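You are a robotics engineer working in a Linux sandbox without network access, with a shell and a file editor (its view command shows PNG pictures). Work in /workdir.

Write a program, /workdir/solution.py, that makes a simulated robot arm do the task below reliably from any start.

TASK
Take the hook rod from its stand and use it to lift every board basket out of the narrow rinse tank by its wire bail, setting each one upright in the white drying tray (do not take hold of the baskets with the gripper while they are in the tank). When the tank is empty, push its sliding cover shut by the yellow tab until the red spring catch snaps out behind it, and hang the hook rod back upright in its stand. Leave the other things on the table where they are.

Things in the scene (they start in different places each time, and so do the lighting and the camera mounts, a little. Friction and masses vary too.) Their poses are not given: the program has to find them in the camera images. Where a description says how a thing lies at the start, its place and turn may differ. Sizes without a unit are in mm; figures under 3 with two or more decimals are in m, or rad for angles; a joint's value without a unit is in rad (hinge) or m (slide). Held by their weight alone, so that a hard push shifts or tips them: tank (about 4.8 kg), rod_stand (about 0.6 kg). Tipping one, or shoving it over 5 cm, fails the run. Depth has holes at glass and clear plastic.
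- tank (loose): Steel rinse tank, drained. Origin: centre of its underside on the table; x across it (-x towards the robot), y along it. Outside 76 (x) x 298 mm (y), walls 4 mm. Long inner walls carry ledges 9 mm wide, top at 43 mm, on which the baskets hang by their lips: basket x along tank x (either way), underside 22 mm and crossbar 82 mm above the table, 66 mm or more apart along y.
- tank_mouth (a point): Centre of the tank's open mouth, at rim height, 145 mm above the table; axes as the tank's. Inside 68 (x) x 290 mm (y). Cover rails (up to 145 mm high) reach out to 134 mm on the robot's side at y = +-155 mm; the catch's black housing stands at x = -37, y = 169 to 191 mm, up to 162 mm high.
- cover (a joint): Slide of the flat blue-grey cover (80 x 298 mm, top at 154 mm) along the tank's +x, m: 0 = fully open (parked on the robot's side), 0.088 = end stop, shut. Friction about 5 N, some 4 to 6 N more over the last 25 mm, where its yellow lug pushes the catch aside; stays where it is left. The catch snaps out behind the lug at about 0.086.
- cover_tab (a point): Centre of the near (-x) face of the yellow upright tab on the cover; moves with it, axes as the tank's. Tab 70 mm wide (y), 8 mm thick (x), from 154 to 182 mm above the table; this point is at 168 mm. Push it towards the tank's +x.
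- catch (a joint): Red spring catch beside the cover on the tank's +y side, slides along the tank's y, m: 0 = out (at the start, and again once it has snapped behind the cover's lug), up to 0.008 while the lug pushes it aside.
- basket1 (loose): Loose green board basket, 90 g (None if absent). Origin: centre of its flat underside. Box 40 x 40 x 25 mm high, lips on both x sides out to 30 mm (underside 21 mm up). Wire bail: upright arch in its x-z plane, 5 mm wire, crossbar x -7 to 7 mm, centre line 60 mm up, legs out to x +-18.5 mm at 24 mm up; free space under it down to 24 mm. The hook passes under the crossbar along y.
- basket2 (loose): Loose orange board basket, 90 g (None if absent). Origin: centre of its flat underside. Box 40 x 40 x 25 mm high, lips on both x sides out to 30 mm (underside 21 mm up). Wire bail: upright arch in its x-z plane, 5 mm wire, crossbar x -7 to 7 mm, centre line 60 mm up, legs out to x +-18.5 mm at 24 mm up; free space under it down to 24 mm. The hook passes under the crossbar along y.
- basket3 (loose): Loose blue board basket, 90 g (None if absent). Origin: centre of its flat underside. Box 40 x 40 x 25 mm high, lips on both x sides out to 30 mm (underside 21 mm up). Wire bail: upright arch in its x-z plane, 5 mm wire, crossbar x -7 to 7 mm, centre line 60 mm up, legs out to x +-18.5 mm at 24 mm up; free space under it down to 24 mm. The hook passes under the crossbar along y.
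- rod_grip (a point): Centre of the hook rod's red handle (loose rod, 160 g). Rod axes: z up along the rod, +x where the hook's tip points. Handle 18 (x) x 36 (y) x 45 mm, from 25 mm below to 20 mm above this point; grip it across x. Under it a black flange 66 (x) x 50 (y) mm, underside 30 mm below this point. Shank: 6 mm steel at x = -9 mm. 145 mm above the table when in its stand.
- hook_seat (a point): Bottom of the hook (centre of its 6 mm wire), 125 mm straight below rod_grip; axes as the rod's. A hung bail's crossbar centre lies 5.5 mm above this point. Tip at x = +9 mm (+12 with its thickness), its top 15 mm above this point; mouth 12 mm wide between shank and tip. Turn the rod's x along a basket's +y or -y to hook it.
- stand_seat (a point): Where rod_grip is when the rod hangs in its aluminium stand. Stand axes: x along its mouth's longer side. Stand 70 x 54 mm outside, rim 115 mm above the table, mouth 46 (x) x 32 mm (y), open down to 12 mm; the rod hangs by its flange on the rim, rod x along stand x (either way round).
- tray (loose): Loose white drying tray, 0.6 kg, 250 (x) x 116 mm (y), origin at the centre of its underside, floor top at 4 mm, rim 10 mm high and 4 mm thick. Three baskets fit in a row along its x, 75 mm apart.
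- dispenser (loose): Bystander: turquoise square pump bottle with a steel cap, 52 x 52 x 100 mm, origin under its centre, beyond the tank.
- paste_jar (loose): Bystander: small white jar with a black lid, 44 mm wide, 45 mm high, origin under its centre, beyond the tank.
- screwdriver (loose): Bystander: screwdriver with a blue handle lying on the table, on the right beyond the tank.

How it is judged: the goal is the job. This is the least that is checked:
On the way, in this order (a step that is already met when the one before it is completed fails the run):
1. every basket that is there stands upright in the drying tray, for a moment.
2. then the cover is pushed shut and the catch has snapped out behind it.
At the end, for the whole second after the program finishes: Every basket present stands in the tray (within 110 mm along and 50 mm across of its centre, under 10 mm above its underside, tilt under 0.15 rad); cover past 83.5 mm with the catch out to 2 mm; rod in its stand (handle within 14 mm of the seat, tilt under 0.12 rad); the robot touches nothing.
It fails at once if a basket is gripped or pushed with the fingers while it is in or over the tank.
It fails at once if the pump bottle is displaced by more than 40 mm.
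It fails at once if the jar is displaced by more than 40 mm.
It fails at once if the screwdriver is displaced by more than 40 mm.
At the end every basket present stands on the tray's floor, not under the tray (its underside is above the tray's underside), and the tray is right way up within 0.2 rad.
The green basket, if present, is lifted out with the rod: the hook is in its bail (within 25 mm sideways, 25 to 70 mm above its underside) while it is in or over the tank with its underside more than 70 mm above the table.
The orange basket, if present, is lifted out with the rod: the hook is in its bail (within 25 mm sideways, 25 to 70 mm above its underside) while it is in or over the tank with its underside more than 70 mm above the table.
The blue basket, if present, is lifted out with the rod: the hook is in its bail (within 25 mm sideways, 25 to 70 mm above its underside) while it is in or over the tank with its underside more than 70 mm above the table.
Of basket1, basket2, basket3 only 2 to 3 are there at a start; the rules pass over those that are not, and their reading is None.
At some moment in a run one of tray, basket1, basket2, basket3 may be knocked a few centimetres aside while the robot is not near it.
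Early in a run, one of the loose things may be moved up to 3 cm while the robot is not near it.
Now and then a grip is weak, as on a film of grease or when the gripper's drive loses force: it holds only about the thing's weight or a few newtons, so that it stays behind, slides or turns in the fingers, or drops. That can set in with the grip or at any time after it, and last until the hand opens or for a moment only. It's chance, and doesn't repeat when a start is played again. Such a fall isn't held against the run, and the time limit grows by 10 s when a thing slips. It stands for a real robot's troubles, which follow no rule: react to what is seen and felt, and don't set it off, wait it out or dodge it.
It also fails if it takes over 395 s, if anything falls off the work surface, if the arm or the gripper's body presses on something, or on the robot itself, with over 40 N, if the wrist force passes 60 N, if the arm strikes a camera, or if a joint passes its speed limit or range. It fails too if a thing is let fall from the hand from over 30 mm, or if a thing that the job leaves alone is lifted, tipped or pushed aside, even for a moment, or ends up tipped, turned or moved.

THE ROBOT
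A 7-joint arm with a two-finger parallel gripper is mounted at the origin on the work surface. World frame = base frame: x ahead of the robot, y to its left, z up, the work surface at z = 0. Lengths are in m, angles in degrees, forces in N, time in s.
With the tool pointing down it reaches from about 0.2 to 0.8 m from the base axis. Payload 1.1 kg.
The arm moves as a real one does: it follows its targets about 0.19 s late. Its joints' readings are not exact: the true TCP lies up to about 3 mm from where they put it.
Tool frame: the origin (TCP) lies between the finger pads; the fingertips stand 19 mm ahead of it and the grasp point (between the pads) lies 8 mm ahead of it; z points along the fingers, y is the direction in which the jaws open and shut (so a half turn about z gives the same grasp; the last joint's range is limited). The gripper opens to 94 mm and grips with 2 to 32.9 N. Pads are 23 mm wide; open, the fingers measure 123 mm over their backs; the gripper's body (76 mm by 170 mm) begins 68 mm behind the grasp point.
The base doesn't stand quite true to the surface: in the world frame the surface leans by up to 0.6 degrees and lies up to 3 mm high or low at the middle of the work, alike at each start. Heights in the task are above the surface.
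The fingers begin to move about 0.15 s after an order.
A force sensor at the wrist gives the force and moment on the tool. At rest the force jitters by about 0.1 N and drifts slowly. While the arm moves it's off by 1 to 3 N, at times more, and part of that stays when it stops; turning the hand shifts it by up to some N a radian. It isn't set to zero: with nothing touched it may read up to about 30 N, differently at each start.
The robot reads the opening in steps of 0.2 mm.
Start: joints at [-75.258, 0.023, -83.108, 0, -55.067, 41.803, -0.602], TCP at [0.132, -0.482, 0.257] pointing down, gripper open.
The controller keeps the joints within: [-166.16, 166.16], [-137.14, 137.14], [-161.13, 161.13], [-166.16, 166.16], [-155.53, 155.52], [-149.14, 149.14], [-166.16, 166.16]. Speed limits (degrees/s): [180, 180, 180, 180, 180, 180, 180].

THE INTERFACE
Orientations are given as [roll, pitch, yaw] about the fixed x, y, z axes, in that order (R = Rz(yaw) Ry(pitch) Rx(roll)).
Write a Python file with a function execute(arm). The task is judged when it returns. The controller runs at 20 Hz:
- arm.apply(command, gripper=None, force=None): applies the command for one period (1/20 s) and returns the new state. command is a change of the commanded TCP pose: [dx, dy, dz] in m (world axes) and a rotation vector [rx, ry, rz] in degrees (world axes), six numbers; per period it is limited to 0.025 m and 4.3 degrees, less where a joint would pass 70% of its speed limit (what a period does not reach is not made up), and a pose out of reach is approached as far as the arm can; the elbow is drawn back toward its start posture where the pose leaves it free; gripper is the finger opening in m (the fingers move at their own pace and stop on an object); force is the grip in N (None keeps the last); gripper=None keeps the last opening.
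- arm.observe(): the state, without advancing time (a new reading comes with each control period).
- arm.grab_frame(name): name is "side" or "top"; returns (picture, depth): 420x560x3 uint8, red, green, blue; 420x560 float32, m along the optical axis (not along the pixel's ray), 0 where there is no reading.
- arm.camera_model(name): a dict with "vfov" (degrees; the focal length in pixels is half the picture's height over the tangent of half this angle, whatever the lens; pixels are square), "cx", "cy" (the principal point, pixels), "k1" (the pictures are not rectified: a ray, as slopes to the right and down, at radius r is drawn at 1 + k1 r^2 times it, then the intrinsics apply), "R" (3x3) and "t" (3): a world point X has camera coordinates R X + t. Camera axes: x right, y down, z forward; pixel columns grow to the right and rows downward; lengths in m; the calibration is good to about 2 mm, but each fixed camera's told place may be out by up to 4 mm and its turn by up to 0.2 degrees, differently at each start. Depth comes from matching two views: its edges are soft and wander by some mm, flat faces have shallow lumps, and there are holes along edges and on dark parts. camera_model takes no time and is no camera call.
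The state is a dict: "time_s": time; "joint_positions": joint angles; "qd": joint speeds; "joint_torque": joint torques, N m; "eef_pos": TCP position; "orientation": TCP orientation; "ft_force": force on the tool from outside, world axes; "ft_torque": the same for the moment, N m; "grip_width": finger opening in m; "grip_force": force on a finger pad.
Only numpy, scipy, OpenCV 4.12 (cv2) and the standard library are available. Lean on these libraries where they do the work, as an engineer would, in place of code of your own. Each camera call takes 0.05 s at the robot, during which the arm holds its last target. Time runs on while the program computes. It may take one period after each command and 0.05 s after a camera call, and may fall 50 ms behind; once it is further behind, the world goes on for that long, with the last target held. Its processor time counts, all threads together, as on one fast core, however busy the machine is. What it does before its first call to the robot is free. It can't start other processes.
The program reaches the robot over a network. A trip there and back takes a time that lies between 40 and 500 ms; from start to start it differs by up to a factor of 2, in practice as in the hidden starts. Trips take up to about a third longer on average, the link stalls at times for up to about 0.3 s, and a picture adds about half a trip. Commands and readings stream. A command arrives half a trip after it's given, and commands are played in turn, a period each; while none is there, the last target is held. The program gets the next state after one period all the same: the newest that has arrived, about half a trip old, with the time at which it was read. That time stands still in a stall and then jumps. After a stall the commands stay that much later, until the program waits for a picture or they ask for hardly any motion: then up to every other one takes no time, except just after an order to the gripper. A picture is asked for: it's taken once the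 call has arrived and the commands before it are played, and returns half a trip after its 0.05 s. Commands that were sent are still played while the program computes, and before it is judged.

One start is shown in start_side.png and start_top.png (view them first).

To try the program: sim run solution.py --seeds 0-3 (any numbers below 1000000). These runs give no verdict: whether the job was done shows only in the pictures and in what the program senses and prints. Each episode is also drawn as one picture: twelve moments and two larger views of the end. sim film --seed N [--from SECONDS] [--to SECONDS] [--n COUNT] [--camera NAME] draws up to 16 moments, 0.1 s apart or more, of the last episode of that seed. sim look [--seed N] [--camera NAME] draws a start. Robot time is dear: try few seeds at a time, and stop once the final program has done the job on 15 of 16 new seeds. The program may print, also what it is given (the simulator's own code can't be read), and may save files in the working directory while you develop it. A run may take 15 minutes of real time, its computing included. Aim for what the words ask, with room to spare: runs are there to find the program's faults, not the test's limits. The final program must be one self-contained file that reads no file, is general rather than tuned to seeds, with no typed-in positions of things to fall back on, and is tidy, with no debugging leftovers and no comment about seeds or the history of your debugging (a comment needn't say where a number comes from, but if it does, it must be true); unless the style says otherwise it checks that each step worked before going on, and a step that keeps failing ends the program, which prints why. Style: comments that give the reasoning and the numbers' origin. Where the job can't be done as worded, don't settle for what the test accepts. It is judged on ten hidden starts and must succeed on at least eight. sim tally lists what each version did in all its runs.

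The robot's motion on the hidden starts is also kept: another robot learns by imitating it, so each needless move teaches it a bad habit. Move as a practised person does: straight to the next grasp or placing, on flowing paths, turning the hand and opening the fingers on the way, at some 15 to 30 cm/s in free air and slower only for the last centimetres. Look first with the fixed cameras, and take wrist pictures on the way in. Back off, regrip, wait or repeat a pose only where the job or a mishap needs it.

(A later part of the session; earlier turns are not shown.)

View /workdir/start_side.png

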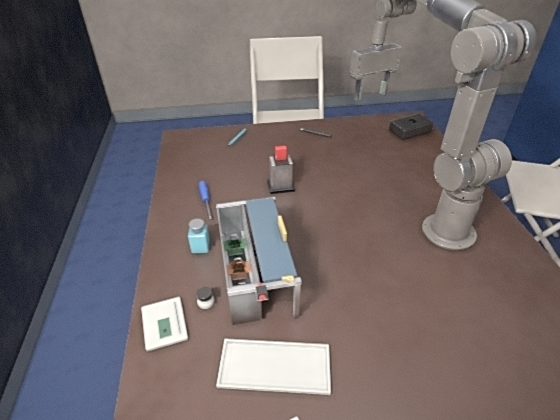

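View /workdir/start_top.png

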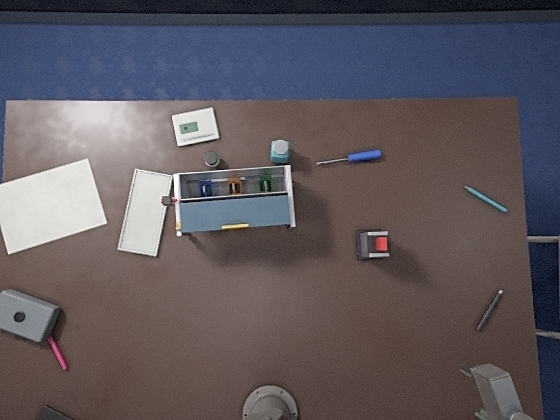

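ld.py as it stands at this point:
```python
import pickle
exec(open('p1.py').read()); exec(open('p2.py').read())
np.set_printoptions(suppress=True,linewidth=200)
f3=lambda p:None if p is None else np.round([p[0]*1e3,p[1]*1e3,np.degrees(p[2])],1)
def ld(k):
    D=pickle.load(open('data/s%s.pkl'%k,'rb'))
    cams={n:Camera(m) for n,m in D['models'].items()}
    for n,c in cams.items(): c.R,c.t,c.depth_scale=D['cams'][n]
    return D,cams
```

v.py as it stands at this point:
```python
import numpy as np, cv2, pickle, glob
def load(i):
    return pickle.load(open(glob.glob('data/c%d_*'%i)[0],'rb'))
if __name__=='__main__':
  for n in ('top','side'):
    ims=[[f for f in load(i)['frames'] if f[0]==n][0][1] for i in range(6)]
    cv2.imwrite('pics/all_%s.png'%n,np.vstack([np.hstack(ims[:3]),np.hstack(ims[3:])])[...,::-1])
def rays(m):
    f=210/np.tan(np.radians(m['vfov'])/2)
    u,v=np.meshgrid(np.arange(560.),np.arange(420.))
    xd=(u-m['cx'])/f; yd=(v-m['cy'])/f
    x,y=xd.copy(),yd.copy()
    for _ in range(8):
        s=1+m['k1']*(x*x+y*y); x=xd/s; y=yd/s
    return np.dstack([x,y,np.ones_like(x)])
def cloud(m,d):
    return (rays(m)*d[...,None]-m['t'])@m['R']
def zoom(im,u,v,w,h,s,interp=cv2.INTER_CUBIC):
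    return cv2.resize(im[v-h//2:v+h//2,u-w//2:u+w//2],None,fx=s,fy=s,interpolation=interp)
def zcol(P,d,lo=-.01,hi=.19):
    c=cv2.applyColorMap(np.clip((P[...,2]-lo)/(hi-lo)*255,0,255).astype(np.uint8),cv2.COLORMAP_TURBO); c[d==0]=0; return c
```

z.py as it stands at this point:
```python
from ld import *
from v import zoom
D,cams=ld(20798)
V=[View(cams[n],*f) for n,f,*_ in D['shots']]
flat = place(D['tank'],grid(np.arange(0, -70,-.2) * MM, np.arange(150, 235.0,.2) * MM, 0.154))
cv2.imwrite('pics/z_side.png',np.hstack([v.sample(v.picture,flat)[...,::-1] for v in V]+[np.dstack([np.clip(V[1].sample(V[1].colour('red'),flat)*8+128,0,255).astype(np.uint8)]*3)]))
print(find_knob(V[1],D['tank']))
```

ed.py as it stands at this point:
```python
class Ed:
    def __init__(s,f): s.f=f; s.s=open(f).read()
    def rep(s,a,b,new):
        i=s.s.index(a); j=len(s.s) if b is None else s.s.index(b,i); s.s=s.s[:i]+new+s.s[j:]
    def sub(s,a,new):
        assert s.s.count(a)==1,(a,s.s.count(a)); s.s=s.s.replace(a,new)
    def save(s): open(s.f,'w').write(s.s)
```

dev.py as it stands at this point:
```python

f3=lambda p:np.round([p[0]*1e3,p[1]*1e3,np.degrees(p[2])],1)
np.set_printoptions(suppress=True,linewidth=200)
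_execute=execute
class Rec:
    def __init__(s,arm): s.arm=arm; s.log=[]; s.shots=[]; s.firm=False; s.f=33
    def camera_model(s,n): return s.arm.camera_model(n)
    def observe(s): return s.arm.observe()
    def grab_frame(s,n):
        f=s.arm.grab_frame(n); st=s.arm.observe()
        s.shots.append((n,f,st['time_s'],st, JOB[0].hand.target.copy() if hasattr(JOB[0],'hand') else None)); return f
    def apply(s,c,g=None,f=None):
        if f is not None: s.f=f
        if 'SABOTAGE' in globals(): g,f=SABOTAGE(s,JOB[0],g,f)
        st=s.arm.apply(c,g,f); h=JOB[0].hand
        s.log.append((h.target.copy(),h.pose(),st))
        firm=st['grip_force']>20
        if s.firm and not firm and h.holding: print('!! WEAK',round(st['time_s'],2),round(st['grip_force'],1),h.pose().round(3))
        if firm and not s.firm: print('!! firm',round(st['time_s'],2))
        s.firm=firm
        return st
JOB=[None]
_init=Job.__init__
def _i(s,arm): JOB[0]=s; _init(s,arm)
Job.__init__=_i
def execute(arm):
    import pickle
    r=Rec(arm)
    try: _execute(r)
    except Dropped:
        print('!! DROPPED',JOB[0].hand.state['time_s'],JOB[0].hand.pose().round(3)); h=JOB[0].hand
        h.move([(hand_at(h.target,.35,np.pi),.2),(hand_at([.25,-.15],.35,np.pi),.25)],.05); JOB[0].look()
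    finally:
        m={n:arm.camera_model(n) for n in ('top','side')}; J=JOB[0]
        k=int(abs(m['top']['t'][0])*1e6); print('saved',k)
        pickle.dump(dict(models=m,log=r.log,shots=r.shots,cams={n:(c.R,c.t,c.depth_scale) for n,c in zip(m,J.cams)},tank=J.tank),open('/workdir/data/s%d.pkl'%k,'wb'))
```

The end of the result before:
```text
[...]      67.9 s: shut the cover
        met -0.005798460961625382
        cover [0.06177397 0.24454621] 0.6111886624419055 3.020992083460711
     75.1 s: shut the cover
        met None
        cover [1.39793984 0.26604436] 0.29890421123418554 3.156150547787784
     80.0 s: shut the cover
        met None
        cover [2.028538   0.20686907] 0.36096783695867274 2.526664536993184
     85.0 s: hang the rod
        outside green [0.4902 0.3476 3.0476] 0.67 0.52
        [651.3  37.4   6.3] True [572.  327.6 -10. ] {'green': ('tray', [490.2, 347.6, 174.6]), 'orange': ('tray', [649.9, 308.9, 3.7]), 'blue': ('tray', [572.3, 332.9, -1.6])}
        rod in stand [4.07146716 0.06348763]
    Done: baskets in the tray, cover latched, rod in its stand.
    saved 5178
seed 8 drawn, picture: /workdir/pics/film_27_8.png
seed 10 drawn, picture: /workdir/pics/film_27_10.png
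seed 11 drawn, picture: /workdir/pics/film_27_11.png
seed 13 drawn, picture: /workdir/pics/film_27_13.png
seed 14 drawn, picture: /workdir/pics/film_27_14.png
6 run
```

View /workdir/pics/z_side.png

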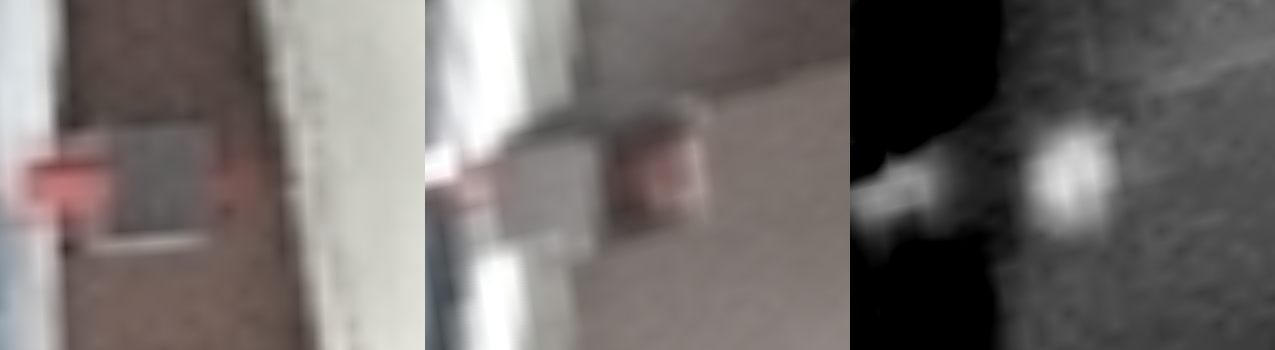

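```bash
cd /workdir; sim film --seed 8 --from 16 --to 23.5 --n 4 --camera top; cp $(ls -t pics/part* | head -1) pics/a.png; sim film --seed 14 --from 43.2 --to 46.2 --n 16 --camera side; cp $(ls -t pics/part* | head -1) pics/b.png; cat > z.py <<'E'
from ld import *
from v import zoom
D,cams=ld(5683)
V=[View(cams[n],*f) for n,f,*_ in D['shots']]
print(find_tray(V[0]),find_knob(V[1],D['tank']),[basket_in_tank(V[0],D['tank'],n) for n in COLOURS])
a=[v.picture[...,::-1] for v in V]
flat = place(D['tank'],grid(np.arange(0, -70,-.25) * MM, np.arange(150, 235.0,.25) * MM, 0.154))
k=[v.sample(v.picture,flat)[...,::-1] for v in V]
D,cams=ld(5178)
flat = place(D['tank'],grid(np.arange(0, -70,-.25) * MM, np.arange(150, 235.0,.25) * MM, 0.154))
S=[s for s in D['shots'] if s[0]=='side']
k+=[View(cams['side'],*s[1]).sample(s[1][0],flat)[...,::-1] for s in (S[0],S[-4],S[-2])]
im=cv2.imread('pics/a.png'); t=[zoom(im,c*600+225,r*450+215,42,42,8)[:280] for r in (0,1) for c in (0,1)]
pad=lambda x:np.pad(x,((0,0),(0,1700-x.shape[1]),(0,0)))
cv2.imwrite('pics/z_top.png',np.vstack([pad(np.hstack(a)),pad(np.hstack(k)),pad(np.hstack(t))]))
im=cv2.imread('pics/b.png')
t=[cv2.resize(im[r*225+115:r*225+205,c*300+95:c*300+185],None,fx=5,fy=5,interpolation=cv2.INTER_CUBIC) for r in range(4) for c in range(4)]
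cv2.imwrite('pics/z_side.png',np.vstack([np.hstack(t[i:i+4]) for i in (0,4,8,12)]))
E
python3 z.py
```

View /workdir/pics/z_top.png

View /workdir/pics/z_side.png

```text
picture: /workdir/pics/part_3_8.png
picture: /workdir/pics/part_4_14.png
[ 0.53423684 -0.21812327  0.01239996] None [array([ 0.57712722, -0.0356714 , -0.09974265]), array([ 0.59738634,  0.151718  , -0.09974265]), array([ 0.58969323,  0.06937621, -0.09974265])]
```

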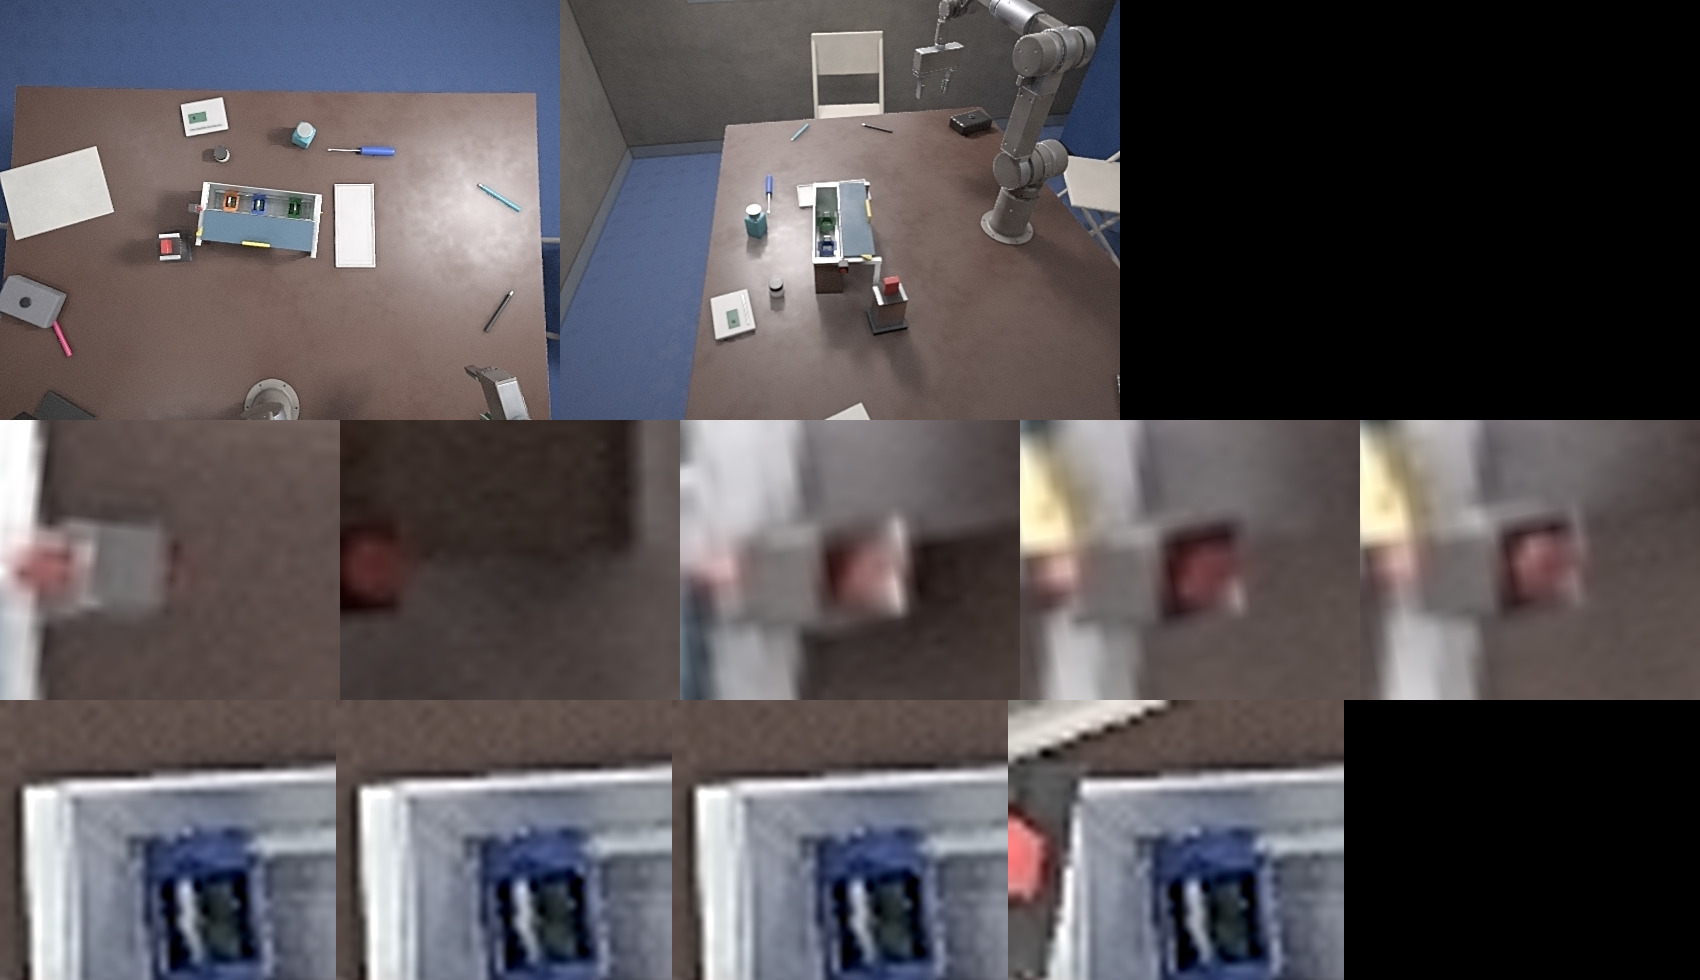

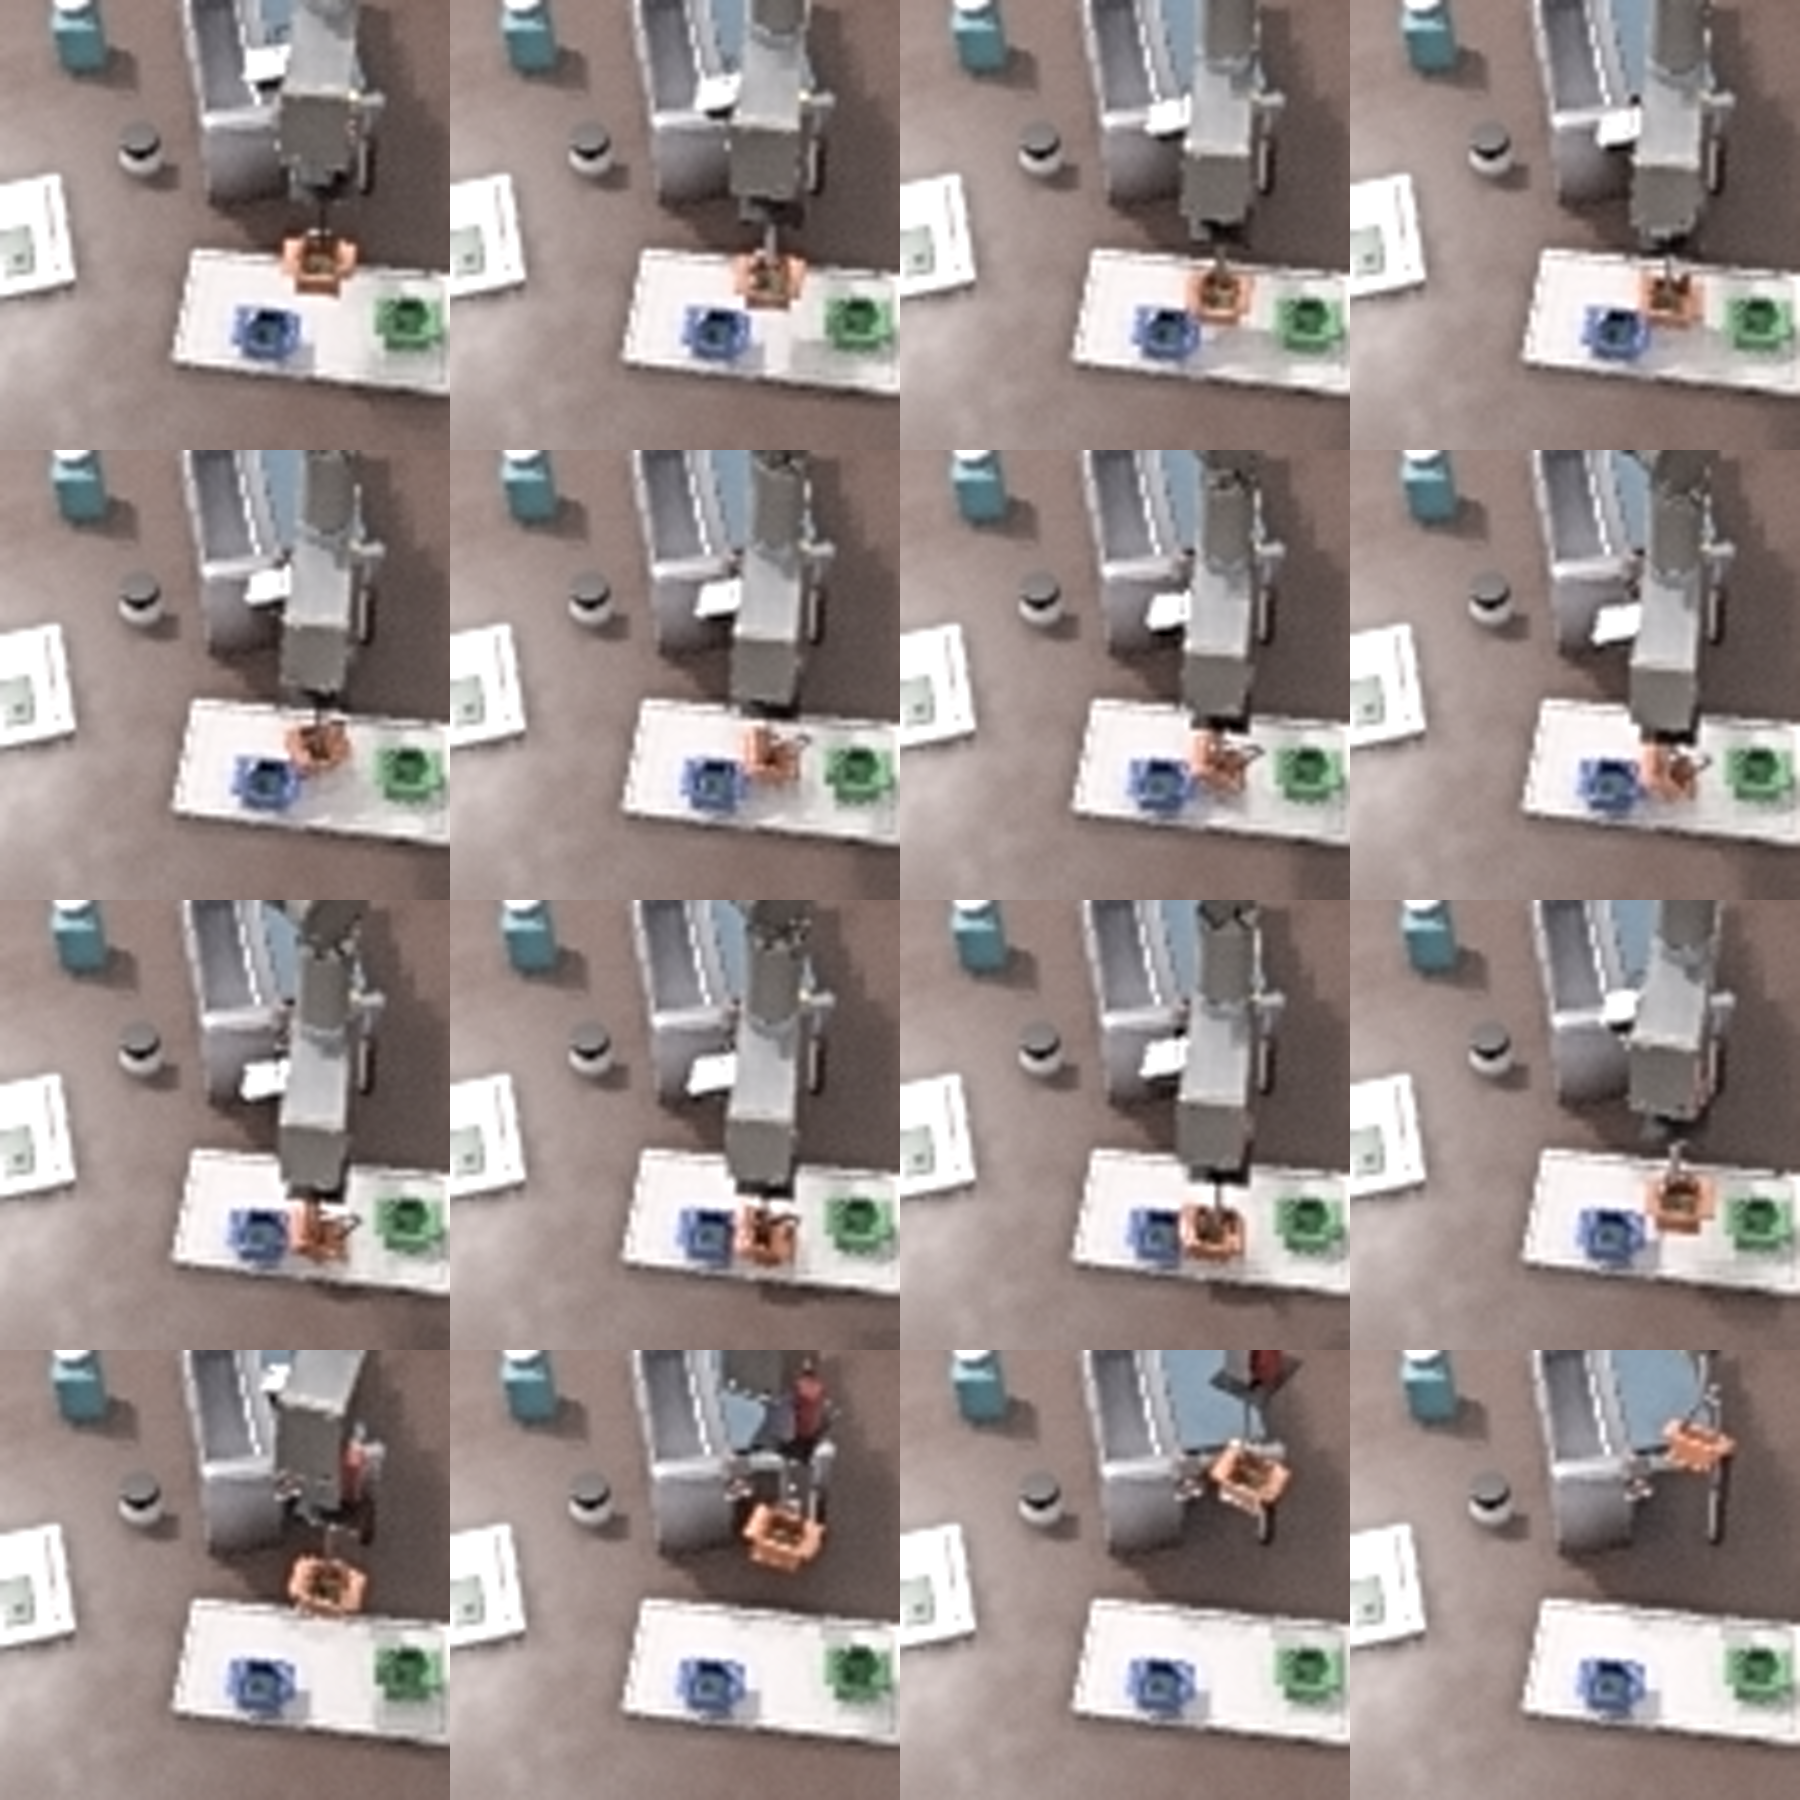

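```bash
cd /workdir; cat > z.py <<'E'
from ld import *
D=pickle.load(open('data/s5683.pkl','rb'))
cams=[Camera(m) for m in D['models'].values()]
for c,s in zip(cams,D['shots']):
    v=View(c,*s[1]); print(table_plane(c,s[1][1]),f3(find_cover(v)))
    blue=v.b-v.r; m=(blue > 0.13 * v.value); b=largest_blob(m& (abs(v.height - 0.154) < 0.02), 600)
    print(cv2.minAreaRect(c.on_level(b,.154)[:,:2].astype(np.float32)), np.nanmedian(v.height[b]))
    im=v.picture[...,::-1].copy(); im[b]=im[b]//2+np.uint8([0,0,120])
cv2.imwrite('pics/z_side.png',cv2.resize(im[150:320,200:360],None,fx=5,fy=5))
E
python3 z.py
python3 - <<'E'
from ed import Ed
e=Ed('dev.py')
e.sub("else None)); return f","else None))\n        if not hasattr(s,'fh'): s.fh=open('/workdir/data/i%d.pkl'%int(abs(s.arm.camera_model('top')['t'][0])*1e6),'wb')\n        if INCREMENTAL:\n            import pickle; pickle.dump((s.shots[-1],[(c.R,c.t,c.depth_scale) for c in JOB[0].cams],getattr(JOB[0],'tank',None),{n:s.arm.camera_model(n) for n in ('top','side')}),s.fh); s.fh.flush()\n        return f")
e.sub("JOB=[None]","JOB=[None]; INCREMENTAL=False")
e.save()
E
cat p1.py p2.py dev.py > exp.py; cat >> exp.py <<'E'
_lb=Job.lift_basket
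def lb(s,n):
    if n=='blue': raise Failed('dev stop')
    _lb(s,n)
Job.lift_basket=lb
E
sim run exp.py --seeds 8 | cut -c1-230 | tail -8
```

View /workdir/pics/z_side.png

```text
[-0.00040311  0.0086304   0.00448267] [507.1  46.3  -5.7]
((0.5080494284629822, 0.04605694115161896), (0.2968054413795471, 0.08231029659509659), 85.0136489868164) 0.15724729
[-0.00330196  0.00247909  0.00901877] [512.   79.7  -4.6]
((0.5144628882408142, 0.08991281688213348), (0.20353037118911743, 0.07170145213603973), 85.7626953125) 0.16095802
        [594.3  70.5   4.9] True [489.8 374.6  -5.7] {'green': ('hook', [594.1, 67.7, 4.9]), 'blue': ('tank', [585.5, 220.3, 4.9])}
     16.5 s: set the green basket down
        rod [ 0.3  -2.85 -1.2   0.  ] [ 0.3  -2.85 -1.2   0.  ] False
        [594.3  70.5   4.9] True [490.  374.6  -5.9] {'green': ('unseen', [534.6, 370.1, 174.3]), 'blue': ('tank', [585.5, 220.3, 4.9])}
    Stopped: dev stop.
    saved 20798
seed 8 drawn, picture: /workdir/pics/film_28_8.png
1 run
```

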